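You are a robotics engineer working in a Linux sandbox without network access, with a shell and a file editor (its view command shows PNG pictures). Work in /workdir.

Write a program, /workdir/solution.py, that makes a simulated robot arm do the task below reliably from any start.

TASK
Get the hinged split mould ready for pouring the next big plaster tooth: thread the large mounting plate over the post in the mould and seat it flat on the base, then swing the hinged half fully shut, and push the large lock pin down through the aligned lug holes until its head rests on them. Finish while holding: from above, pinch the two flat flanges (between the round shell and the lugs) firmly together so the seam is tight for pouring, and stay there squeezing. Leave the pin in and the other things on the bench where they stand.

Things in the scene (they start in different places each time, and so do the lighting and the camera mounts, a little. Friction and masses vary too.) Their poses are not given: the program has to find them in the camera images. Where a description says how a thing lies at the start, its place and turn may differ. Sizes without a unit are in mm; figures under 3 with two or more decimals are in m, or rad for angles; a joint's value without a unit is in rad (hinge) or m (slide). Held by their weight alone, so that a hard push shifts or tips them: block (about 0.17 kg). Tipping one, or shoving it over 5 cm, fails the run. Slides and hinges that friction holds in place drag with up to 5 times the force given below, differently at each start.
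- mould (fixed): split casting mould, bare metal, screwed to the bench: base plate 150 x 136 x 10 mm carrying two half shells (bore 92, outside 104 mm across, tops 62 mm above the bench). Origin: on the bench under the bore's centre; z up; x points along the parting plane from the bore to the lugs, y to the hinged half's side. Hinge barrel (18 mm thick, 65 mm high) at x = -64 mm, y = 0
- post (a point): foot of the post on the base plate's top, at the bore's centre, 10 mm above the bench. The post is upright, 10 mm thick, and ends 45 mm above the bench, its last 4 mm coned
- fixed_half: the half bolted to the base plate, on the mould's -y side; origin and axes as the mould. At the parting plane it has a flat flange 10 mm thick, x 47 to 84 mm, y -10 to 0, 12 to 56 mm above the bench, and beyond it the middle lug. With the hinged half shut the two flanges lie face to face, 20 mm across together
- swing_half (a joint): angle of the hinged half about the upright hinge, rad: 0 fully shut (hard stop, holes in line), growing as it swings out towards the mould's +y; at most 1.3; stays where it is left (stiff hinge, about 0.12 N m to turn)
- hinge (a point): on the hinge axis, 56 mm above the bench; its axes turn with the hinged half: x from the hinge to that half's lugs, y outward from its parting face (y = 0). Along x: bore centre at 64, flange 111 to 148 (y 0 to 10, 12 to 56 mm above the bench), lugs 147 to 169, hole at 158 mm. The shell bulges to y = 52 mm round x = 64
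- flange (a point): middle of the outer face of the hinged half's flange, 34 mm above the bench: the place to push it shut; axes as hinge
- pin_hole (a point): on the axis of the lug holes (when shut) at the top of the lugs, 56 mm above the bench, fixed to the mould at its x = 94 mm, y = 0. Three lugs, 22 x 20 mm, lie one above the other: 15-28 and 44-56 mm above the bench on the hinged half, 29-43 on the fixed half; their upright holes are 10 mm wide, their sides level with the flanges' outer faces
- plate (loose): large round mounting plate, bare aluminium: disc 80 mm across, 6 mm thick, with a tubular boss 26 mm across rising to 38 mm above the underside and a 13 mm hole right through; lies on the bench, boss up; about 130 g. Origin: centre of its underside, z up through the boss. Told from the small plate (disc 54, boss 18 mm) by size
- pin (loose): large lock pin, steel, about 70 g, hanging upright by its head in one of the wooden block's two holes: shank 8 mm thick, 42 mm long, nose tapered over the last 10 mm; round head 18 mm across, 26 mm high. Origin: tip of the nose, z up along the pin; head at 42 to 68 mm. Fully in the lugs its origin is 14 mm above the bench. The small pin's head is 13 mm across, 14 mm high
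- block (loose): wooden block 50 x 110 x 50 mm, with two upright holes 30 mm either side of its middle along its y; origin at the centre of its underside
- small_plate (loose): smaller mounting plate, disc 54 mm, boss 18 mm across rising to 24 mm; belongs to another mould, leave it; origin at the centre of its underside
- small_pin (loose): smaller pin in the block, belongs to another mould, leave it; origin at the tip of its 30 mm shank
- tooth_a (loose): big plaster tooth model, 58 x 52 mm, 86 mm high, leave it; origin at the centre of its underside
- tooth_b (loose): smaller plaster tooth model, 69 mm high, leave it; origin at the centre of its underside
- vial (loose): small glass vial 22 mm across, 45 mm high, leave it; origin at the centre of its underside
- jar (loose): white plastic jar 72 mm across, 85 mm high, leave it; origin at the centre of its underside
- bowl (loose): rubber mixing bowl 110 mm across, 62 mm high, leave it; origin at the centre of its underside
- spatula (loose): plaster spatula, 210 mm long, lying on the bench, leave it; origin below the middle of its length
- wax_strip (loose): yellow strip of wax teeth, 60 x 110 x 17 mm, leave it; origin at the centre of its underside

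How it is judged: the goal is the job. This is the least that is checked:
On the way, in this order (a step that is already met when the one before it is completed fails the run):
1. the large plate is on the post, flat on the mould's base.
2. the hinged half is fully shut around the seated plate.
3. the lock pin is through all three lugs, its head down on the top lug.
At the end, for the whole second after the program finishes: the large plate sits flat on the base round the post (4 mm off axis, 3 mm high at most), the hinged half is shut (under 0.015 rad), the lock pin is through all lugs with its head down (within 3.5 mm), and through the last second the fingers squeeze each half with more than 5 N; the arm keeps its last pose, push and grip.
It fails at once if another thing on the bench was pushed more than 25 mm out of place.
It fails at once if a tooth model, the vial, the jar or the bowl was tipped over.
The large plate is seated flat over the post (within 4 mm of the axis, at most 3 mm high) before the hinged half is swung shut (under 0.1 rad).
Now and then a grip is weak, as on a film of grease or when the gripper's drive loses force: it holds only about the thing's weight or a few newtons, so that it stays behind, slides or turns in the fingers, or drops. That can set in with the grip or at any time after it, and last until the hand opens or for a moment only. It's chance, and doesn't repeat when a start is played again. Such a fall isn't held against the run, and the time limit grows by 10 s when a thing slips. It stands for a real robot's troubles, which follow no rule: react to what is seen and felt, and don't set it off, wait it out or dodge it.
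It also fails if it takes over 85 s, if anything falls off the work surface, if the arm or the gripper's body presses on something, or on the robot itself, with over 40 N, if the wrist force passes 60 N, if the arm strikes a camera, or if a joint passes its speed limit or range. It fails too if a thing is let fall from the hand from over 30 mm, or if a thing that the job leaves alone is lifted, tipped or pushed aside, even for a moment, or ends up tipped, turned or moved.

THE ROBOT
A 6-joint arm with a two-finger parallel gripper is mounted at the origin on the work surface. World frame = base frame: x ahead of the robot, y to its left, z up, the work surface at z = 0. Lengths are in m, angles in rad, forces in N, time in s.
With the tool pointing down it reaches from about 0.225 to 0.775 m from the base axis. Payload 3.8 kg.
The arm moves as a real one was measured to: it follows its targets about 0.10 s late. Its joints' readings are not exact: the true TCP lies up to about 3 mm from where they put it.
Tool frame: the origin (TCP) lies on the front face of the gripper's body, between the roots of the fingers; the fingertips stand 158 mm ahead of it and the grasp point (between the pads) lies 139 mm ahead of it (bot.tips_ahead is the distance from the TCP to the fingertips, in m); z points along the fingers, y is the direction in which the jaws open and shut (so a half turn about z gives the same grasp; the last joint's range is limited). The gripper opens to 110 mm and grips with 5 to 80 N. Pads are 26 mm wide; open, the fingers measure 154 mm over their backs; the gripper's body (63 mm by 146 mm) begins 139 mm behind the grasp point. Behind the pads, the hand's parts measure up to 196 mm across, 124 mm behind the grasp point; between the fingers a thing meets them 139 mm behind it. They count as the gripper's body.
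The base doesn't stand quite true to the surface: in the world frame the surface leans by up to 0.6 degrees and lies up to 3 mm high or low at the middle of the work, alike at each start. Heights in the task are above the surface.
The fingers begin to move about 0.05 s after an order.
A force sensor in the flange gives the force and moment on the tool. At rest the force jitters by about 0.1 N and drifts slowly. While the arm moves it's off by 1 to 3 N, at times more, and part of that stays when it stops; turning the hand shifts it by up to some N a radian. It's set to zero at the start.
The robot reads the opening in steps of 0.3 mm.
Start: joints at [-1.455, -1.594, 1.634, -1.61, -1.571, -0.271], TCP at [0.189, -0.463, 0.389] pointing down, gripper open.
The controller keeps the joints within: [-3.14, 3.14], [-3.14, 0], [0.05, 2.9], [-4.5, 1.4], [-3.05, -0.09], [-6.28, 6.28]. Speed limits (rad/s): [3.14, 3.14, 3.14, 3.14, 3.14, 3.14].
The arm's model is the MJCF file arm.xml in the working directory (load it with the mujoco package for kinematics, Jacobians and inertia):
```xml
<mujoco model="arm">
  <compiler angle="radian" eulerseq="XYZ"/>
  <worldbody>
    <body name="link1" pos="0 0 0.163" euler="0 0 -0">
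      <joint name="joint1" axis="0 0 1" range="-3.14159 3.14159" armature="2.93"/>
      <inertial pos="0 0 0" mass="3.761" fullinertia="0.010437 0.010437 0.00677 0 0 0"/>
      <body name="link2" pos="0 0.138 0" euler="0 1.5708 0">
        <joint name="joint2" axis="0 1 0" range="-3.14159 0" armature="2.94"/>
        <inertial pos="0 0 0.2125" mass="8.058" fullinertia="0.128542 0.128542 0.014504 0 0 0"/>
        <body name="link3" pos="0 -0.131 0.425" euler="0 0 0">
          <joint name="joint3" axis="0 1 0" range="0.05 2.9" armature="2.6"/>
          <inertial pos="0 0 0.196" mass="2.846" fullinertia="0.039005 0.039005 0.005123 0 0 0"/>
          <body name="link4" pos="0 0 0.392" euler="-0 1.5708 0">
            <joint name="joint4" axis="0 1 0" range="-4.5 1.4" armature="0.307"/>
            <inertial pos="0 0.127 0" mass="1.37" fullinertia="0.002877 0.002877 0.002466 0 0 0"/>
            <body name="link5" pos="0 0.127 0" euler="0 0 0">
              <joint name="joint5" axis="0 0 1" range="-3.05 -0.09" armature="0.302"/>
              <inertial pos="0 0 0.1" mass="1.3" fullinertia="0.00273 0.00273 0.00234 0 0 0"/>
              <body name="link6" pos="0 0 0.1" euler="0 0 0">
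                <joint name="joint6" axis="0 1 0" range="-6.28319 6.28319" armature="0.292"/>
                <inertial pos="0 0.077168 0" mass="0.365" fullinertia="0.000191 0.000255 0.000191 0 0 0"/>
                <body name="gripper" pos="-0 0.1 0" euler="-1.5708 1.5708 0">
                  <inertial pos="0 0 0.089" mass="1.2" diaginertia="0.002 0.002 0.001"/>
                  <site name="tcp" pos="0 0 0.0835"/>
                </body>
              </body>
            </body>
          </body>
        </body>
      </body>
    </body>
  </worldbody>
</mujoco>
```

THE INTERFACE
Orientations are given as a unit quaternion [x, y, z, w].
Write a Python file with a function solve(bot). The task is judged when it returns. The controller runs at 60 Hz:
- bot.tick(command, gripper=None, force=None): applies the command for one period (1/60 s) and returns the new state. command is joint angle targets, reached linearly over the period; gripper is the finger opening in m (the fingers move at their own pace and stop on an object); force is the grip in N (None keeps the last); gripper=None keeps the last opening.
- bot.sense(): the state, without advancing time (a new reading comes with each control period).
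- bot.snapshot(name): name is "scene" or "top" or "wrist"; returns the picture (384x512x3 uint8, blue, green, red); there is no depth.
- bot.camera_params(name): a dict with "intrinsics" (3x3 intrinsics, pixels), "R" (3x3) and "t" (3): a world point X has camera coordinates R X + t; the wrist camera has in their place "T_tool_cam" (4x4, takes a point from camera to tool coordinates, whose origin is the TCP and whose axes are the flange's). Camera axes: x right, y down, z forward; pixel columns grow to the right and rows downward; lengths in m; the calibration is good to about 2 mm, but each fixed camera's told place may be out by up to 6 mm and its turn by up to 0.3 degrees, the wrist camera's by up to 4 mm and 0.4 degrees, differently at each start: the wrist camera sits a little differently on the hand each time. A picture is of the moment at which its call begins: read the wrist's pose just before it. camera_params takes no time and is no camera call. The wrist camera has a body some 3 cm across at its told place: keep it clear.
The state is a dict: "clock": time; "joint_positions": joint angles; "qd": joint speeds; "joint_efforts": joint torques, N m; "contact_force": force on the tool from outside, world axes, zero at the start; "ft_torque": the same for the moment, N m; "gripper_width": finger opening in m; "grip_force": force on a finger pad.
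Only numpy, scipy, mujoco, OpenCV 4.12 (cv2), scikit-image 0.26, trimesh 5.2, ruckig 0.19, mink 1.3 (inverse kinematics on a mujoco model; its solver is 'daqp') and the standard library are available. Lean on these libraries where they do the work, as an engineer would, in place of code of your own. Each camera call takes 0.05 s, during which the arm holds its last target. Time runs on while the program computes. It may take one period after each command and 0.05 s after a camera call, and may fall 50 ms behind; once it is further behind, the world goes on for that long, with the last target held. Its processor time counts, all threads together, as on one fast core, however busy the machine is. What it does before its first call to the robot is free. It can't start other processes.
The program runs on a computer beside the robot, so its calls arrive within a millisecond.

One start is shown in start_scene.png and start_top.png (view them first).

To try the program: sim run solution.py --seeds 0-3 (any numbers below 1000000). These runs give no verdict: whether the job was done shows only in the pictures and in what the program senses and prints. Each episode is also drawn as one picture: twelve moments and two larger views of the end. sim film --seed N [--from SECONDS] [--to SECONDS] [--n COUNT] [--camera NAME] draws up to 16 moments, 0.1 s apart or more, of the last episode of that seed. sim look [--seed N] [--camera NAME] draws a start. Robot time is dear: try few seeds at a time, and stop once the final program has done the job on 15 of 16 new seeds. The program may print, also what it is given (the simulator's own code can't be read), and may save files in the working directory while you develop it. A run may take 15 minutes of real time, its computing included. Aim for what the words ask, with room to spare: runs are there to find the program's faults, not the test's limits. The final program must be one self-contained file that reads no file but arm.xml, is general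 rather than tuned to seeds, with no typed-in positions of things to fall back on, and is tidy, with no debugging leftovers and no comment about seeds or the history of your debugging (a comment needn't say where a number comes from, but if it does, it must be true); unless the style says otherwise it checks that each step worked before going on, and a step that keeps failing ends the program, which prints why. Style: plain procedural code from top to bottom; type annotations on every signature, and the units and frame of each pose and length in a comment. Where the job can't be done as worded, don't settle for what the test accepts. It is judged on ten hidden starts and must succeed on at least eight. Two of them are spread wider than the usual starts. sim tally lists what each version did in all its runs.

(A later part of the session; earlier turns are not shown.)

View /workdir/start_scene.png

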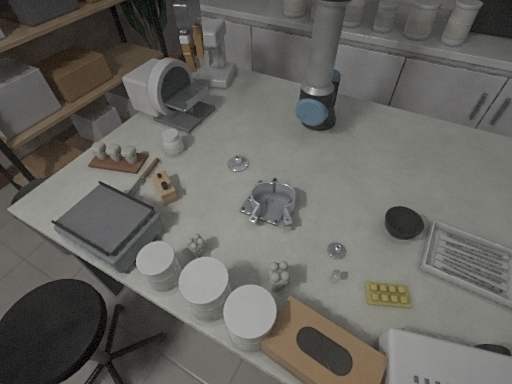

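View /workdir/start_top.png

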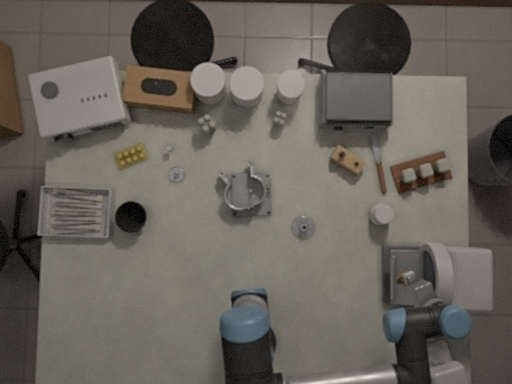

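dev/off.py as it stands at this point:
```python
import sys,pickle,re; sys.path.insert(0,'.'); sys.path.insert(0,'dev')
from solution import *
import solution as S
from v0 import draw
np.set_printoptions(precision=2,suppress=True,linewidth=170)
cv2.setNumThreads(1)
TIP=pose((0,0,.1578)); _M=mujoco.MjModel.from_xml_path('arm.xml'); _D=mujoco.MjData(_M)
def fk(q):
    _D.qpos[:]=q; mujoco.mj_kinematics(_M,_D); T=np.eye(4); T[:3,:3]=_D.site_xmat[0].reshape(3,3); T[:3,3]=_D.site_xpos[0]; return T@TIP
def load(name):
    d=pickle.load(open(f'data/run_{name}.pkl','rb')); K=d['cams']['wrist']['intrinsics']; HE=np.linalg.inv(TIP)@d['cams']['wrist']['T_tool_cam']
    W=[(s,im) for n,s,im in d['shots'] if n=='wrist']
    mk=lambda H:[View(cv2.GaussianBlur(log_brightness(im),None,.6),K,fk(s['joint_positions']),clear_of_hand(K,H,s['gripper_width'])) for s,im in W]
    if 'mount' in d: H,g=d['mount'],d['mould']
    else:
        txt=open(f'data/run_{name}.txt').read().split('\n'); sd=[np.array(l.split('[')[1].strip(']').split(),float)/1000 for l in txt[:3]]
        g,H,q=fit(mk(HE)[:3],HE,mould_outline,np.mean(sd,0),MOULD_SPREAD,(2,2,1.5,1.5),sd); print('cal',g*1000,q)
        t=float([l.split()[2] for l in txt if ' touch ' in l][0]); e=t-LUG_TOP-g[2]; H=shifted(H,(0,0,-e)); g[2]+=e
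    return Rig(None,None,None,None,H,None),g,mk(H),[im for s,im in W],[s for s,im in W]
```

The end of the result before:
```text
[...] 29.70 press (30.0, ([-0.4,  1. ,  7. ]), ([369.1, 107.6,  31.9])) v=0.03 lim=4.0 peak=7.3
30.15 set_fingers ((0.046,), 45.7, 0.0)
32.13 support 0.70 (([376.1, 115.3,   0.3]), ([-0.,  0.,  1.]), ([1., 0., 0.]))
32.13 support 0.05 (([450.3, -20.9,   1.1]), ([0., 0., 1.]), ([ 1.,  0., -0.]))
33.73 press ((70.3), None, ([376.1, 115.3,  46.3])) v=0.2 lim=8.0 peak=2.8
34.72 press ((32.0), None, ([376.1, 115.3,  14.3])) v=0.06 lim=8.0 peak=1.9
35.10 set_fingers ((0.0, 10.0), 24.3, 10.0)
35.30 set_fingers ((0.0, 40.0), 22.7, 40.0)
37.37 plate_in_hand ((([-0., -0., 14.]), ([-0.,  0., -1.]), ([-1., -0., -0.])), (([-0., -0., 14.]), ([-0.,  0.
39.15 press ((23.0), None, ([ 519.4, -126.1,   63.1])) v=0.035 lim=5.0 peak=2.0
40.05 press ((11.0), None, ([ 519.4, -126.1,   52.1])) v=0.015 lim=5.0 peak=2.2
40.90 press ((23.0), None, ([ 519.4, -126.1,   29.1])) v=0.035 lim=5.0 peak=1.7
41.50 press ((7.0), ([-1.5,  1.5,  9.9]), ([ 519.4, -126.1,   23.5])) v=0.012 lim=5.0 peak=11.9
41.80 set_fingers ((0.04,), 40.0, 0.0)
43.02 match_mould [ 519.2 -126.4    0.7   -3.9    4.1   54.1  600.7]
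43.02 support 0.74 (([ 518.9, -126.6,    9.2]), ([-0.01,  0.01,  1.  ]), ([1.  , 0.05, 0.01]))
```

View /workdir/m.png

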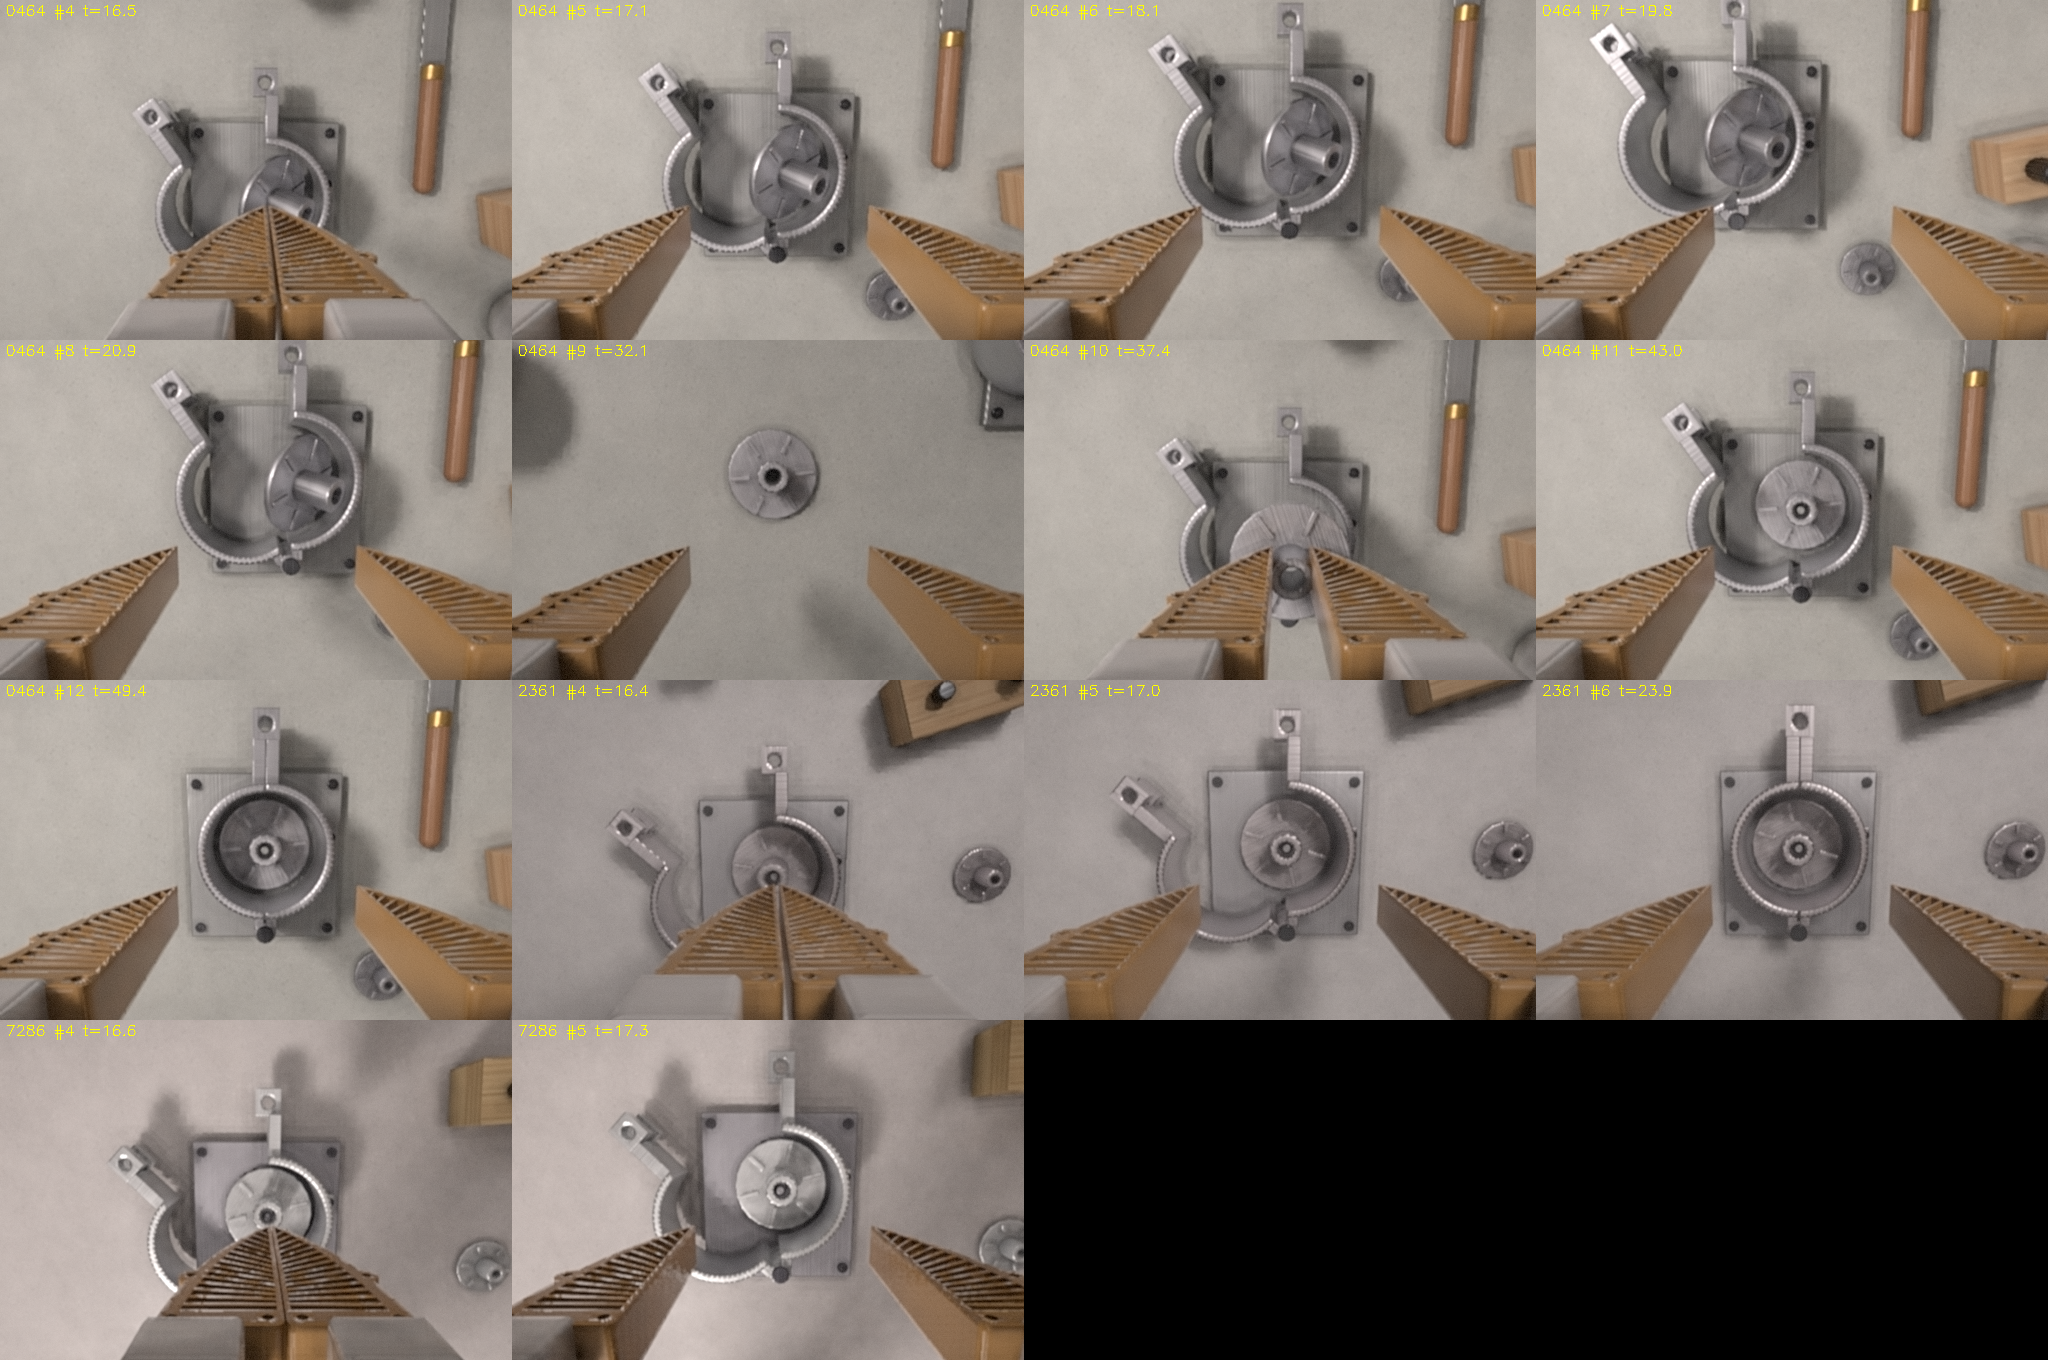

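```bash
cd /workdir; cat > dev/t13.py <<'E'
from off import *
out=[]
for n in ('223151702','223075922','223292361','223350464','223287286'):
    d=pickle.load(open(f'data/run_{n}.pkl','rb')); T=[im for k,s,im in d['shots'] if k=='top']
    a,b=[cv2.GaussianBlur(x.astype(np.float32),None,.8) for x in (T[0],T[-1])]; r=np.log((b+20)/(a+20)); r-=cv2.GaussianBlur(r,None,6)
    out.append(np.hstack([cv2.resize(x[95:260,110:420],None,fx=2,fy=2) for x in (T[0],T[-1],np.clip(128+500*r,0,255).astype(np.uint8))]))
cv2.imwrite('m.png',np.vstack(out))
rig,g,V,I,_=load('223350464')
p=spot_plate(rig,V[7:9],np.array([.515,-.141]),g[2],True); print(p[:3,3],p[:3,2])
E
python dev/t13.py; for r in 222391278 222354162; do grep support data/run_$r.txt | awk '$1>36' | sed 's/array//g' | cut -c1-120; done; awk 'length>120{print FILENAME": "FNR": "length}' solution.py; sed -n '/^# -* finding things/,$p' solution.py
```

View /workdir/m.png

```text
[ 0.52 -0.14  0.04] [-0.08 -0.5   0.86]
38.14 support 0.81 (([ 557.6, -113.1,   12.8]), ([-0.01,  0.01,  1.  ]), ([ 0.86, -0.51,  0.01]))
39.59 support 0.62 (([ 663.4, -268.5,    1. ]), ([ 0., -0.,  1.]), ([ 0.99, -0.14, -0.  ]))
39.59 support 0.81 (([ 667.9, -239. ,    9. ]), ([ 0., -0.,  1.]), ([ 1.,  0., -0.]))
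39.59 support 0.37 (([ 667.2, -238.4,    9. ]), ([-0.,  0.,  1.]), ([1., 0., 0.]))
39.59 support 0.38 (([ 659. , -298.7,    9. ]), ([-0., -0.,  1.]), ([1., 0., 0.]))
39.59 support 0.76 (([ 659.4, -297.5,    9. ]), ([0., 0., 1.]), ([ 1., -0., -0.]))
44.30 support 0.62 (([ 663. , -268.4,    0.8]), ([ 0., -0.,  1.]), ([ 0.99, -0.14, -0.  ]))
44.30 support 0.75 (([ 667.5, -239.1,    8.8]), ([ 0., -0.,  1.]), ([ 1.,  0., -0.]))
44.30 support 0.39 (([ 667.1, -237.9,    8.8]), ([-0.,  0.,  1.]), ([ 1., -0.,  0.]))
44.30 support 0.47 (([ 660.3, -299.4,    8.8]), ([ 0., -0.,  1.]), ([ 1.,  0., -0.]))
44.30 support 0.74 (([ 659.2, -297.4,    8.8]), ([0., 0., 1.]), ([ 1.,  0., -0.]))
47.77 support 0.59 (([ 663. , -268.6,    0.8]), ([ 0., -0.,  1.]), ([ 0.99, -0.14, -0.  ]))
47.77 support 0.77 (([ 667.5, -239.2,    8.8]), ([ 0., -0.,  1.]), ([ 1.,  0., -0.]))
47.77 support 0.46 (([ 667.4, -237.6,    8.8]), ([0., 0., 1.]), ([ 1., -0., -0.]))
47.77 support 0.42 (([ 659.1, -298.4,    8.8]), ([ 0., -0.,  1.]), ([ 1.,  0., -0.]))
47.77 support 0.73 (([ 659. , -297.3,    8.8]), ([0., 0., 1.]), ([ 1.,  0., -0.]))
37.28 support 0.77 (([ 595. , -124.3,   11.5]), ([-0.01, -0.  ,  1.  ]), ([ 0.95, -0.32,  0.01]))
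38.90 support 0.69 (([ 515.2, -323.1,    1. ]), ([ 0., -0.,  1.]), ([-0.84,  0.55,  0.  ]))
38.90 support 0.76 (([ 499.4, -348.2,    9. ]), ([0., 0., 1.]), ([ 1., -0., -0.]))
38.90 support 0.51 (([ 498.1, -348.8,    9. ]), ([-0., -0.,  1.]), ([1., 0., 0.]))
38.90 support 0.46 (([ 533.6, -297.2,    9. ]), ([0., 0., 1.]), ([ 1., -0., -0.]))
38.90 support 0.85 (([ 531.7, -298.5,    9. ]), ([-0., -0.,  1.]), ([1., 0., 0.]))
44.78 support 0.69 (([ 515.1, -323. ,    0.9]), ([ 0., -0.,  1.]), ([-0.84,  0.55,  0.  ]))
44.78 support 0.80 (([ 499.1, -348.1,    8.9]), ([ 0., -0.,  1.]), ([ 1., -0., -0.]))
44.78 support 0.58 (([ 497.7, -348.9,    8.9]), ([-0., -0.,  1.]), ([1., 0., 0.]))
44.78 support 0.37 (([ 531.9, -296.7,    8.9]), ([0., 0., 1.]), ([ 1.,  0., -0.]))
44.78 support 0.82 (([ 531.8, -298.5,    8.9]), ([ 0., -0.,  1.]), ([ 1.,  0., -0.]))
solution.py: 372: 121
solution.py: 607: 121
solution.py: 649: 124
solution.py: 720: 121
# ---------------------------------------------------------------- finding things

def survey_bench(rig: Rig) -> Survey:
    """Find the things roughly in the top camera's picture."""
    params = rig.bot.camera_params("top")
    camera = np.linalg.inv(np.r_[np.c_[params["R"], params["t"]], [[0, 0, 0, 1]]])
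    image = log_brightness(rig.bot.snapshot("top"))
    view = View(image, params["intrinsics"], np.eye(4), np.ones(image.shape[:2], np.float32))
    middle, reach = np.array([0.53, 0.0, 0.05]), (0.23, 0.49)      # the bench within the arm's reach, world

    moulds = [np.array([0, 0, 0, 0, 0, yaw, swing]) for yaw in np.arange(-1.44, 1.45, 0.12)
              for swing in np.arange(0.3, 1.31, 0.16)]
    outlines = [np.vstack([mould_outline(each), placed(pose(turn=each[3:6]), BASE_PLATE)]) for each in moulds]
    score, mould_xy, which = search(view, camera, outlines, middle, reach, 0.0035, 3.0)[0]
    if score < 0.25:
        raise StepFailed("the top camera does not show the mould")

    blocks = [placed(pose(turn=(0, 0, yaw)), BLOCK) for yaw in np.arange(0, 2 * np.pi, 0.13)]
    block_places = [xy for _, xy, _ in search(view, camera, blocks, middle, reach, 0.003, 4.0)]

    # The plate can be nearly the bench's colour; the dark hole in its boss tells it from other round things.
    plates = []
    for score, xy, _ in search(view, camera, [PLATE_FROM_AFAR], middle * (1, 1, 0.2), reach, 0.002, 0.5):
        hole = max(darkness(view, camera, pose((xy[0] + x, xy[1] + y, 0.03)), (0.007, 0.007))
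                   for x in (-0.004, 0, 0.004) for y in (-0.004, 0, 0.004))
        if np.linalg.norm(xy - block_places[0]) > 0.06 and np.linalg.norm(xy - mould_xy) > 0.1:
            plates.append((score + 0.01 * min(hole, 30), xy))
    plate_places = [xy for _, xy in sorted(plates, key=itemgetter(0), reverse=True)]

    corner, cell, margin = np.array([0.25, -0.40, 0.0]), 0.004, 30      # a grid over the near part of the bench, world
    busy = np.hypot(*edge_directions(view, camera, corner, np.array([120, 200]), cell, 2.0)) > 0.4
    room = cv2.distanceTransform(np.uint8(~busy), cv2.DIST_L2, 5)[margin:-margin, margin:-margin]
    clearing = corner[:2] + (np.array(np.unravel_index(room.argmax(), room.shape)[::-1]) + margin) * cell
    return Survey(moulds[which] + np.r_[mould_xy, np.zeros(5)], plate_places[:TRIES], block_places[:TRIES], clearing)


def match_mould(rig: Rig, view: View, mould: Array, yaws: Array, swings: Array, reach: float) -> Array:
    """The mould's values in a wrist view, trying these yaws and swings (rad) within reach (m) of its place."""
    tried = [np.r_[0, 0, mould[2:5], yaw, swing] for yaw in yaws for swing in swings]
    _, xy, which = search(view, rig.mount, [mould_outline(each) for each in tried],
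                          point_in(mould_frame(mould), (0, 0, LUG_TOP)), (reach, reach), 0.002, 3.0)[0]
    mould, _, seen = fit([view], rig.mount, mould_outline, tried[which] + np.r_[xy, np.zeros(5)], MOULD_SPREAD)
    if seen < 0.3:
        raise StepFailed(f"the wrist camera does not show the mould ({seen:.0%} of its edges)")
    return mould


def calibrate_on_mould(rig: Rig, mould: Array) -> Array:
    """Measure the mould and, with it, where the wrist camera really sits; return the mould's values.

    Three views with the hand turned between them fix the camera's sideways place, and a touch its height.
    """
    views, fits = [], []
    for turn in (0.5 * np.pi, np.pi, 1.5 * np.pi):
        views.append(look_at(rig, point_in(mould_frame(mould), (0.01, 0.02, RIM_TOP)), mould[5] + turn, 0.285))
        steps = np.zeros(1) if fits else np.arange(-4, 5)
        mould = match_mould(rig, views[-1], mould, mould[5] + 0.05 * steps, mould[6] + 0.06 * steps, 0.035)
        fits.append(mould)
    mould, rig.mount, seen = fit(views, rig.mount, mould_outline, np.mean(fits, 0), MOULD_SPREAD, (2, 2, 1.5, 1.5), fits)
    if seen < 0.3:
        raise StepFailed("the views of the mould do not agree")

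    frame = mould_frame(mould)
    above_flange = frame @ hand_down((PINCH_X, -0.005, LUG_TOP + 0.012), np.pi)
    hold(rig, DT, 0.0, 20.0)
    move(rig, shifted(above_flange, (0, 0, 0.04)))
    for _ in range(TRIES):
        move(rig, above_flange, 0.15)
        flange_top = touch(rig, 0.022, 8.0)
        if flange_top is not None and abs(error := flange_top - LUG_TOP - frame[2, 3]) < 0.009:
            rig.mount = shifted(rig.mount, (0, 0, -error))
            return mould + np.r_[0, 0, error, np.zeros(4)]
    raise StepFailed("the fixed half's flange is not felt where it was seen")


def review_mould(rig: Rig, mould: Array) -> tuple[Array, View]:
    """Look at the mould again; return its values and the view."""
    view = look_at(rig, point_in(mould_frame(mould), (0.02, 0, RIM_TOP)), mould[5] + np.pi)
    seen = match_mould(rig, view, mould, mould[5:6], np.arange(0, 1.31, 0.025), 0.004)
    seen[2] = mould[2]          # the touch told the height better
    return seen, view


def around(point: Array) -> list[Array]:
    """Places (world xy, m) from which to hunt for something dropped at point: there first, then round it."""
    steps = [(0, 0), (-0.2, 0), (0.17, 0), (-0.05, -0.3), (-0.05, 0.3), (-0.25, -0.3), (-0.25, 0.3)]
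    return [np.clip(point[:2] + step, (0.36, -0.40), (0.72, 0.40)) for step in steps]


def spot_plate(rig: Rig, views: list[View], place: Array, bench: float, tumbled: bool) -> Array | None:
    """Pose of the large plate (world) near place (xy, m), lying on the bench (height, m) or, if tumbled, anyhow."""
    groups = [([pose((0, 0, bench))], (0.01, 0.01, 0.0005, FIXED, FIXED, FIXED))]
    if tumbled:
        leans = [(0.0, 0.0, 0.0)] + [(tilt * np.cos(way), tilt * np.sin(way), 0.0) for tilt in (0.25, 0.5, 0.75)
                                     for way in np.arange(0, 2 * np.pi, 0.52)]
        groups += [([pose((0, 0, bench + height), lean) for lean in leans], (0.01, 0.01, 0.01, 0.2, 0.2, FIXED))
                   for height in (0.01, 0.024, 0.038, 0.052, 0.066)]
    best, best_share = None, 0.42
    for tried, spread in groups:
        peaks = search(views[0], rig.mount, [placed(each, PLATE) for each in tried],
                       np.r_[place, tried[0][2, 3] + 0.015], (0.12, 0.15) if len(views) == 1 else (0.04, 0.04), 0.0013, 1.5)
        for _, xy, which in peaks[:2]:
            plate = fit_pose(views[:1], rig.mount, PLATE, shifted(tried[which], (*xy, 0)), spread, 0.002)
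            plate = fit_pose(views, rig.mount, PLATE, plate, spread)
            share = np.mean([support(view, rig.mount, plate, [DISC, BOSS]) for view in views])
            if share > best_share:
                best, best_share = plate, share
        if best_share > 0.6:
            break
    return best


def find_plate(rig: Rig, mould: Array, places: list[Array], tumbled: bool) -> Array:
    """Pose of the large plate (world), sought at each of places (xy, m) in turn; two views if it may have tumbled."""
    yaw, height = mould[5] + np.pi, mould[2] + RIM_TOP
    for place in places:
        plate = spot_plate(rig, [look_at(rig, np.r_[place, height], yaw)], place, mould[2], tumbled)
        if plate is not None and (tumbled or np.linalg.norm(plate[:2, 3] - place) > 0.03):
            place = plate[:2, 3]
            views = [look_at(rig, np.r_[place + (0, aside), height], yaw) for aside in (-0.035, 0.035)]
            plate = spot_plate(rig, views, place, mould[2], tumbled)
        if plate is not None:
            return plate
    raise StepFailed("the large plate is nowhere to be seen with its boss up")


def is_seated(rig: Rig, view: View, mould: Array) -> bool:
    """Whether the view shows the large plate flat on the base, round the post."""
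    seat = shifted(mould_frame(mould), (0, 0, BASE_TOP))
    plate = fit_pose([view], rig.mount, PLATE, seat, (0.003, 0.003, 0.003, 0.05, 0.05, FIXED), 0.001)
    off = np.linalg.inv(seat) @ plate
    return bool(support(view, rig.mount, plate, [DISC, BOSS]) > 0.42 and np.linalg.norm(off[:2, 3]) < 0.003
                and off[2, 3] < 0.005 and off[2, 2] > np.cos(0.1))


def find_block(rig: Rig, mould: Array, places: list[Array]) -> tuple[Array, View]:
    """Pose of the block (world), sought at each of places (xy, m), and the view that shows it."""
    turns = [pose((0, 0, mould[2]), (0, 0, yaw)) for yaw in np.arange(0, 2 * np.pi, 0.07)]
    for place in places:
        view = look_at(rig, np.r_[place, mould[2] + BLOCK_TOP + 0.02], mould[5] + np.pi)
        _, xy, which = search(view, rig.mount, [placed(each, BLOCK) for each in turns],
                              np.r_[place, mould[2] + BLOCK_TOP], (0.05, 0.05), 0.0015, 3.0)[0]
        block = fit_pose([view], rig.mount, BLOCK, shifted(turns[which], (*xy, 0)),
                         (0.01, 0.01, 0.0005, FIXED, FIXED, 0.1), 0.0015)
        if support(view, rig.mount, block, [BLOCK]) > 0.3:
            return block, view
    raise StepFailed("the wooden block is nowhere to be seen")


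def spot_hanging_pin(rig: Rig, view: View, block: Array) -> Array | None:
    """Pose of the large pin (world), if it hangs in either hole of the block (pose in world)."""
    best, best_lead = None, 0.05
    for side in (1, -1):
        hung = pose(point_in(block, (0, side * BLOCK_HOLE_Y, BLOCK_TOP - SHANK_LENGTH)))
        pin, small = (fit_pose([view], rig.mount, top, hung, (0.002, 0.002, FIXED, FIXED, FIXED, FIXED))
                      for top in (PIN_TOP, SMALL_PIN_TOP))
        lead = support(view, rig.mount, pin, [PIN_TOP]) - max(support(view, rig.mount, small, [SMALL_PIN_TOP]), 0.4)
        if lead > best_lead:
            best, best_lead = pin, lead
    return best


def spot_lying_pin(rig: Rig, view: View, mould: Array, place: Array, reach: tuple[float, float]) -> Array | None:
    """Pose (world; origin mid-head, x to the nose) of a pin lying outside the mould, within reach (m) of place.

    place (world, m) is a point of the surface that it would lie on.
    """
    view = view._replace(image=cv2.morphologyEx(view.image, cv2.MORPH_OPEN, np.ones((5, 5))))       # without glints
    centre = place - HEAD_WIDTH / 2 * DOWN
    tried = [pose((0, 0, centre[2]), (0, 0, yaw)) for yaw in np.arange(0, 2 * np.pi, 0.1)]
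    best, best_merit = None, 19.0
    for _, xy, which in search(view, rig.mount, [placed(each, LYING_PIN) for each in tried], centre, reach, 0.0015, 3.0):
        if np.linalg.norm(xy - mould[:2]) < 0.07 or np.linalg.norm(xy) > ARM_REACH:
            continue
        pin = fit_pose([view], rig.mount, LYING_PIN, shifted(tried[which], (*xy, 0)),
                       (0.005, 0.005, 0.001, FIXED, FIXED, 0.2))
        dark = darkness(view, rig.mount, pin, (0.013, HEAD_WIDTH / 2))
        share = support(view, rig.mount, pin, [LYING_HEAD, LYING_SHANK])
        if share > 0.35 and dark * share > best_merit:
            best, best_merit = pin, dark * share
    return best


def find_lying_pin(rig: Rig, mould: Array, place: Array) -> Array | None:
    """Pose of a pin (world; origin mid-head, x to the nose) lying still on the bench in sight of place (xy, m)."""
    yaw, floor = mould[5] + np.pi, np.r_[place, mould[2]]
    pin = spot_lying_pin(rig, look_at(rig, floor, yaw, 0.40), mould, floor, (0.15, 0.24))
    for _ in range(TRIES):
        if pin is None:
            break
        floor = np.r_[pin[:2, 3], mould[2]]
        pin = spot_lying_pin(rig, look_at(rig, floor, yaw), mould, floor, (0.08, 0.08))
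        if pin is not None and np.linalg.norm(pin[:2, 3] - floor[:2]) < 0.006:
            return pin
    return None


# ---------------------------------------------------------------- handling things

def grip(rig: Rig, opening: float, width: float, force: float) -> None:
    """Close from opening (m) on a thing of this width (m) with force (N); close again if the grip comes up weak."""
    for _ in range(TRIES):
        rest = resting_force(rig)
        closed = set_fingers(rig, 0.0, 10.0)        # gently at first, in case a finger meets something fixed
        if not 0.6 * width < closed < width + 0.004 or np.linalg.norm(rig.state["contact_force"] - rest) > 12:
            set_fingers(rig, opening)
            raise Setback(f"the fingers did not close on it cleanly ({closed / MM:.1f} mm)")
        closed = set_fingers(rig, 0.0, force)
        if rig.state["grip_force"] > 0.6 * force:
            rig.held_width, rig.lost_at = closed, None
            return
        set_fingers(rig, opening)
    raise StepFailed("the gripper gives no force")


def check_held(rig: Rig) -> None:
    """Raise a Setback if the hand has lost what it gripped."""
< truncated lines 250-281 >
... 3] > floor + 0.1 * MM:
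        before = rig.target[2, 3]
        force = press(rig, DOWN, before - floor, speed, 5.0, rest)
        check_held(rig)
        if force is None or np.linalg.norm(force[:2]) < 0.45 * force[2]:
            break
        move(rig, shifted(rig.target, np.r_[force[:2] * 0.15 * MM, 0.2 * MM]), 0.03)
        hold(rig, 0.1)
        if np.linalg.norm((rig.target - home)[:2, 3]) > leash:
            return False
        stalls = stalls + 1 if before - rig.target[2, 3] < 0.3 * MM else 0
    return True


def thread(rig: Rig, home: Array, depth: float, offsets: list[tuple[float, float]]) -> bool:
    """Thread the held thing on or in, depth (m) deep, ending at the fingertip pose home (world).

    It is tried at each of offsets (m, level: along and across the pads) until it goes in. The way down is
    felt from well above, since the thing may have slid in the fingers. Returns whether it went in.
    """
    entry = home[2, 3] + depth
    level = pose(turn=(0, 0, np.arctan2(home[1, 1], home[0, 1]) + np.pi / 2))
    above = 0.026
    for offset in offsets:
        move(rig, shifted(home, point_in(level, (*offset, depth + above))), 0.15)
        rest, leash = resting_force(rig), np.hypot(*offset) + 0.003
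        for floor, speed in ((entry + 0.003, 0.035), (entry - 0.008, 0.015), (home[2, 3] + 0.004, 0.035),
                             (home[2, 3] - 0.003, 0.012)):
            guided = sink(rig, home, floor, speed, rest, leash)
            if not guided or rig.target[2, 3] > floor + MM:
                break
        if guided and rig.target[2, 3] < entry - 0.016:
            return True
        above = max(rig.target[2, 3] - entry, 0) + 0.006
        rise(rig, entry + above, 0.05)
    return False


# ---------------------------------------------------------------- the job

def lay_plate_flat(rig: Rig, mould: Array, plate: Array, clearing: Array) -> None:
    """Lift a plate that fell askew (pose in world) by the sides of its boss; set it down in the clearing (xy, m)."""
    boss = point_in(plate, (0, 0, 0.027))
    lean_way = np.arctan2(plate[1, 2], plate[0, 2])
    grasp = hand_down(boss + 0.009 * DOWN, lean_way if np.cos(lean_way) < 0 else lean_way + np.pi)
    hold(rig, DT, 0.038)
    lower_gently(rig, grasp, 0.03)
    grip(rig, 0.038, BOSS_WIDTH, PLATE_GRIP)
    held = np.linalg.inv(rig.target) @ plate
    rise(rig, CLEAR_Z + 0.02, 0.15)
    check_held(rig)
    level = Rotation.align_vectors(-DOWN, plate[:3, 2])[0].as_rotvec()
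    flat = pose(turn=level) @ plate
    flat[:3, 3] = np.r_[clearing, mould[2] - 0.006]
    lower_gently(rig, flat @ np.linalg.inv(held), 0.03)
    check_held(rig)
    set_fingers(rig, 0.046)


def place_plate(rig: Rig, mould: Array, plate: Array) -> None:
    """Take the plate, lying level at this pose (world), by the boss and thread it over the post."""
    grasp = hand_down(point_in(plate, (0, 0, 0.014)), mould[5] + np.pi)
    hold(rig, DT, 0.046)
    lower(rig, shifted(grasp, (0, 0, BOSS_TOP - 0.006)), 0.2)
    lower(rig, grasp, 0.06)
    grip(rig, 0.046, BOSS_WIDTH, PLATE_GRIP)
    held = np.linalg.inv(grasp) @ pose(plate[:3, 3], (0, 0, mould[5]))
    rise(rig, CLEAR_Z, 0.2)
    check_held(rig)
    seat = shifted(mould_frame(mould), (0, 0, BASE_TOP))
    move(rig, shifted(seat @ np.linalg.inv(held), (0, 0, 0.1)))
    for doubt, offsets in ((1.6, FEEL_AROUND[:1]), (1.15, FEEL_AROUND[:7]), (1.0, FEEL_AROUND[:3])):
        if thread(rig, seat @ np.linalg.inv(plate_in_hand(rig, held, doubt)), POST_TOP - BASE_TOP, offsets):
            set_fingers(rig, 0.04)
            return
        rise(rig, CLEAR_Z)
    raise StepFailed("the plate will not go over the post, and is still held")


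def seat_plate(rig: Rig, mould: Array, survey: Survey) -> Array:
    """Step 1: seat the large plate flat round the post; return the mould's values."""
    places, tumbled = survey.plate_places, False
    for _ in range(TRIES + 1):
        plate = find_plate(rig, mould, places, tumbled)
        centre = mould_frame(mould)[:3, 3]
        try:
            if plate[2, 2] < np.cos(0.1):
                lay_plate_flat(rig, mould, plate, survey.clearing)
                where, tumbled = survey.clearing, False
            else:
                place_plate(rig, mould, plate)
                where, tumbled = centre, True
        except Setback as setback:
            print(f"plate: {setback}")
            where, tumbled = plate[:3, 3] if rig.lost_at is None else rig.lost_at, True
            rig.lost_at = None
        if np.linalg.norm(where[:2] - centre[:2]) < 0.12:
            mould, view = review_mould(rig, mould)
            if is_seated(rig, view, mould):
                return mould
        places = around(where)
    raise StepFailed("the large plate would not seat on the base")


def shut_mould(rig: Rig, mould: Array) -> Array:
    """Step 2: push the hinged half shut with the back of the closed fingers; return the mould's values."""
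    pusher = hand_down((PUSH_RADIUS, FLANGES_THICK / 2 + FINGER_THICK, 0.038), np.pi)     # hinge frame
    for _ in range(TRIES):
        frame, start, nearly = mould_frame(mould), mould[6] + 0.045, 0.02
        try:
            hold(rig, DT, 0.0, 20.0)
            lower(rig, frame @ hinge_frame(start) @ pusher)
            rest = resting_force(rig)
            for share in progress((start - nearly) * PUSH_RADIUS, 0.08):
                command(rig, frame @ hinge_frame(start + share * (nearly - start)) @ pusher)
                if np.linalg.norm(rig.state["contact_force"] - rest) > 25:
                    break
            else:
                press(rig, -frame[:3, 1], 0.012, 0.012, 14.0, resting_force(rig) * (0, 0, 1) + rest * (1, 1, 0))
            move(rig, rig.target @ pose((0, -0.005, 0)), 0.05)
        except Setback as setback:
            print(f"hinged half: {setback}")
        mould, view = review_mould(rig, mould)
        if not is_seated(rig, view, mould):
            raise StepFailed("the plate is no longer seated")
        if mould[6] < 0.007:
            return mould
    raise StepFailed(f"the hinged half stays {mould[6]:.3f} rad open")


def take_hanging_pin(rig: Rig, mould: Array, pin: Array) -> Array:
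    """Draw the pin (pose in world) out of the block; return its pose in the fingertip frame."""
    grasp = hand_down(point_in(pin, (0, 0, SHANK_LENGTH + 0.005)), mould[5] + np.pi)
    hold(rig, DT, 0.036)
    lower(rig, shifted(grasp, (0, 0, 0.028)), 0.2)
    lower(rig, grasp, 0.05)
    grip(rig, 0.036, HEAD_WIDTH, PIN_GRIP)
    move(rig, shifted(grasp, (0, 0, 0.045)), 0.08)
    return np.linalg.inv(grasp) @ pose(pin[:3, 3], (0, 0, mould[5]))


def take_lying_pin(rig: Rig, mould: Array, pin: Array, clearing: Array) -> Array:
    """Pick up a lying pin (pose in world, origin mid-head); return the pin frame's pose in the fingertip frame.

    To stand the pin up, the hand must grip it leaning one way and then lean the other way. That takes
    room, so the pin is first laid down in the clearing (world xy, m), pointing as suits the arm.
    """
    upright = hand_down((0.003, 0, -HEAD_WIDTH / 2), 0)                 # fingertip poses in the lying pin's frame
    leaning = pose((0.006, 0, -0.004), (0, -PICK_LEAN, 0)) @ hand_down((0, 0, 0), 0)
    hold(rig, DT, 0.034)
    if np.linalg.norm(pin[:2, 3] - clearing) > 0.04 or np.cos(yaw_of(pin) - LEAN_HEADING) < 0.9:
        lower_gently(rig, pin @ upright, 0.016)
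        grip(rig, 0.034, HEAD_WIDTH, PIN_GRIP)
        rise(rig, CLEAR_Z)
        check_held(rig)
        if np.cos(yaw_of(pin) - LEAN_HEADING) < 0:                      # turn the way that does not wind up the wrist
            move(rig, hand_down(np.r_[(pin[:2, 3] + clearing) / 2, CLEAR_Z], np.pi))
        pin = pose(np.r_[clearing, mould[2] + HEAD_WIDTH / 2], (0, 0, LEAN_HEADING))
        lower_gently(rig, shifted(pin @ upright, (0, 0, -0.004)), 0.018)
        check_held(rig)
        set_fingers(rig, 0.034)
        rise(rig, mould[2] + 0.035)
    lower_gently(rig, pin @ leaning, 0.012)
    grip(rig, 0.034, HEAD_WIDTH, PIN_GRIP)
    nose = pose(((SHANK_LENGTH + PIN_LENGTH) / 2, 0, 0), (0, -np.pi / 2, 0))
    return np.linalg.inv(rig.target) @ pin @ nose


def place_pin(rig: Rig, mould: Array, held: Array) -> None:
    """Carry the held pin (pose in the fingertip frame) round the open bore and lower it into the lugs."""
    frame = mould_frame(mould)
    height = frame[2, 3] + CLEAR_Z + 0.02
    rise(rig, height)
    check_held(rig)
    leaning = held[2, 2] > -0.99
    seat = pose(point_in(frame, (HOLE_X, 0, LUG_TOP - SHANK_LENGTH)), (0, 0, LEAN_HEADING if leaning else mould[5]))
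    above = seat @ np.linalg.inv(held)
    above[2, 3] = height
    here = point_in(np.linalg.inv(frame), rig.target[:3, 3])
    if here[0] < 0.03:
        move(rig, shifted(above, frame[:3, :3] @ (-0.03, np.sign(here[1]) * 0.1, 0)))
        check_held(rig)
    move(rig, above)
    check_held(rig)
    if not thread(rig, seat @ np.linalg.inv(held), SHANK_LENGTH, FEEL_AROUND):
        raise StepFailed("the pin will not go into the lugs, and is still held")
    set_fingers(rig, 0.036)


def press_pin_home(rig: Rig, mould: Array, head_top: float) -> bool:
    """Push on the pin's head, thought to be head_top (m) above the bench; return whether it rests on the lugs."""
    frame, home = mould_frame(mould), LUG_TOP + PIN_LENGTH - SHANK_LENGTH
    start = frame @ hand_down((HOLE_X, 0, head_top + 0.008), np.pi)
    rise(rig, start[2, 3])
    move(rig, shifted(start, (0, 0, rig.target[2, 3] - start[2, 3])))
    set_fingers(rig, 0.0, 20.0)
    move(rig, start, 0.05)
    for force in (8.0, 25.0):
        top = touch(rig, rig.target[2, 3] - frame[2, 3] - home + 0.012, force)
        rise(rig, rig.target[2, 3] + 0.008, 0.1)
        if top is None or -0.005 < top - frame[2, 3] - home < 0.001:
            return top is not None
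    return False


def pin_in_lugs(rig: Rig, mould: Array) -> bool:
    """Whether the wrist camera shows the pin's head over the lug holes."""
    hole = point_in(mould_frame(mould), (HOLE_X, 0, LUG_TOP))
    view = look_at(rig, hole, mould[5] + np.pi)
    pins = [fit_pose([view], rig.mount, PIN_TOP, pose(hole + depth * DOWN), (0.002, 0.002, 0.005, FIXED, FIXED, FIXED))
            for depth in (SHANK_LENGTH, SHANK_LENGTH / 2)]
    return max(support(view, rig.mount, pin, [PIN_TOP]) for pin in pins) > 0.5


def retake_pin(rig: Rig, mould: Array, where: Array, block: Array, clearing: Array) -> Array:
    """Pick up the pin that was lost at where (world, m); return its pose in the fingertip frame.

    block is the block's pose and clearing an empty place (xy, m), both in world.
    """
    if np.linalg.norm(where[:2] - block[:2, 3]) < 0.08:
        block, view = find_block(rig, mould, [block[:2, 3]])
        hanging = spot_hanging_pin(rig, view, block)
        if hanging is not None:
            return take_hanging_pin(rig, mould, hanging)
        lying = spot_lying_pin(rig, view, mould, point_in(block, (0, 0, BLOCK_TOP)), (0.06, 0.06))
        if lying is not None and np.all(np.abs(point_in(np.linalg.inv(block), lying[:3, 3])[:2]) < (0.03, 0.06)):
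            return take_lying_pin(rig, mould, lying, clearing)
    for place in around(where):
        lying = find_lying_pin(rig, mould, place)
        if lying is not None:
            return take_lying_pin(rig, mould, lying, clearing)
    raise StepFailed("the large pin is nowhere to be seen")


def lock_mould(rig: Rig, mould: Array, survey: Survey) -> None:
    """Step 3: put the large pin through the lugs and push it home."""
    block, view = find_block(rig, mould, survey.block_places)
    hanging = spot_hanging_pin(rig, view, block)
    if hanging is None:
        raise StepFailed("the large pin is not in the block")
    hole, where = point_in(mould_frame(mould), (HOLE_X, 0, LUG_TOP)), hanging[:3, 3]
    for attempt in range(TRIES):
        try:
            if np.linalg.norm(where[:2] - hole[:2]) < 0.02 and pin_in_lugs(rig, mould):
                head_top = LUG_TOP + PIN_LENGTH
            else:
                held = (retake_pin(rig, mould, where, block, survey.clearing) if attempt
                        else take_hanging_pin(rig, mould, hanging))
                place_pin(rig, mould, held)
                head_top = point_in(rig.target @ held, (0, 0, PIN_LENGTH))[2] - mould[2] + 0.004
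            where = hole
            if press_pin_home(rig, mould, head_top):
                return
            print("pin: its head does not rest on the lugs")
        except Setback as setback:
            print(f"pin: {setback}")
            where = where if rig.lost_at is None else rig.lost_at
    raise StepFailed("the large pin would not go home in the lugs")


def pinch_seam(rig: Rig, mould: Array) -> None:
    """Step 4: pinch the two flanges from above, centred so that both pads press, and keep squeezing."""
    frame = mould_frame(mould)
    across = frame[:3, 1]
    for _ in range(TRIES):
        set_fingers(rig, 0.04)
        try:
            lower(rig, frame @ hand_down((PINCH_X, 0, 0.02), np.pi))
        except Setback as setback:
            print(f"seam: {setback}")
            continue
        rest = resting_force(rig)
        set_fingers(rig, 0.0, 12.0)
        for _ in range(6):
            uneven = (hold(rig, 0.1) - rest) @ across
            if abs(uneven) < 1.5:
                break
            move(rig, shifted(rig.target, across * np.clip(uneven * 0.15, -1, 1) * MM), 0.02)
            hold(rig, 0.1)
        set_fingers(rig, 0.0, SEAM_GRIP)
        uneven = (hold(rig, 0.2) - rest) @ across
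        width, squeeze = rig.state["gripper_width"], rig.state["grip_force"]
        print(f"seam: {squeeze:.0f} N across {width / MM:.1f} mm, {abs(uneven):.1f} N uneven")
        if abs(width - FLANGES_THICK + 0.002) < 0.003 and squeeze - abs(uneven) > 0.6 * SEAM_GRIP:
            return
    raise StepFailed("the flanges could not be pinched firmly")


def solve(bot: Any) -> None:
    """Do the job; if a step keeps failing, print why and stop."""
    cv2.setNumThreads(1)
    kinematics = mink.Configuration(mujoco.MjModel.from_xml_path("arm.xml"))
    state = bot.sense()
    mount = pose((0, 0, -bot.tips_ahead)) @ bot.camera_params("wrist")["T_tool_cam"]
    rig = Rig(bot, kinematics, np.array(state["joint_positions"]), np.eye(4), mount, state)
    rig.target = hand_pose(rig)
    try:
        survey = survey_bench(rig)
        mould = calibrate_on_mould(rig, survey.mould)
        mould = seat_plate(rig, mould, survey)
        print(f"plate seated at {rig.state['clock']:.1f} s")
        mould = shut_mould(rig, mould)
        print(f"mould shut ({mould[6]:.3f} rad) at {rig.state['clock']:.1f} s")
        lock_mould(rig, mould, survey)
        print(f"pin home at {rig.state['clock']:.1f} s")
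        pinch_seam(rig, mould)
        print(f"holding the seam at {rig.state['clock']:.1f} s")
    except (StepFailed, Setback) as failure:
        print(f"stopped: {failure}")
```

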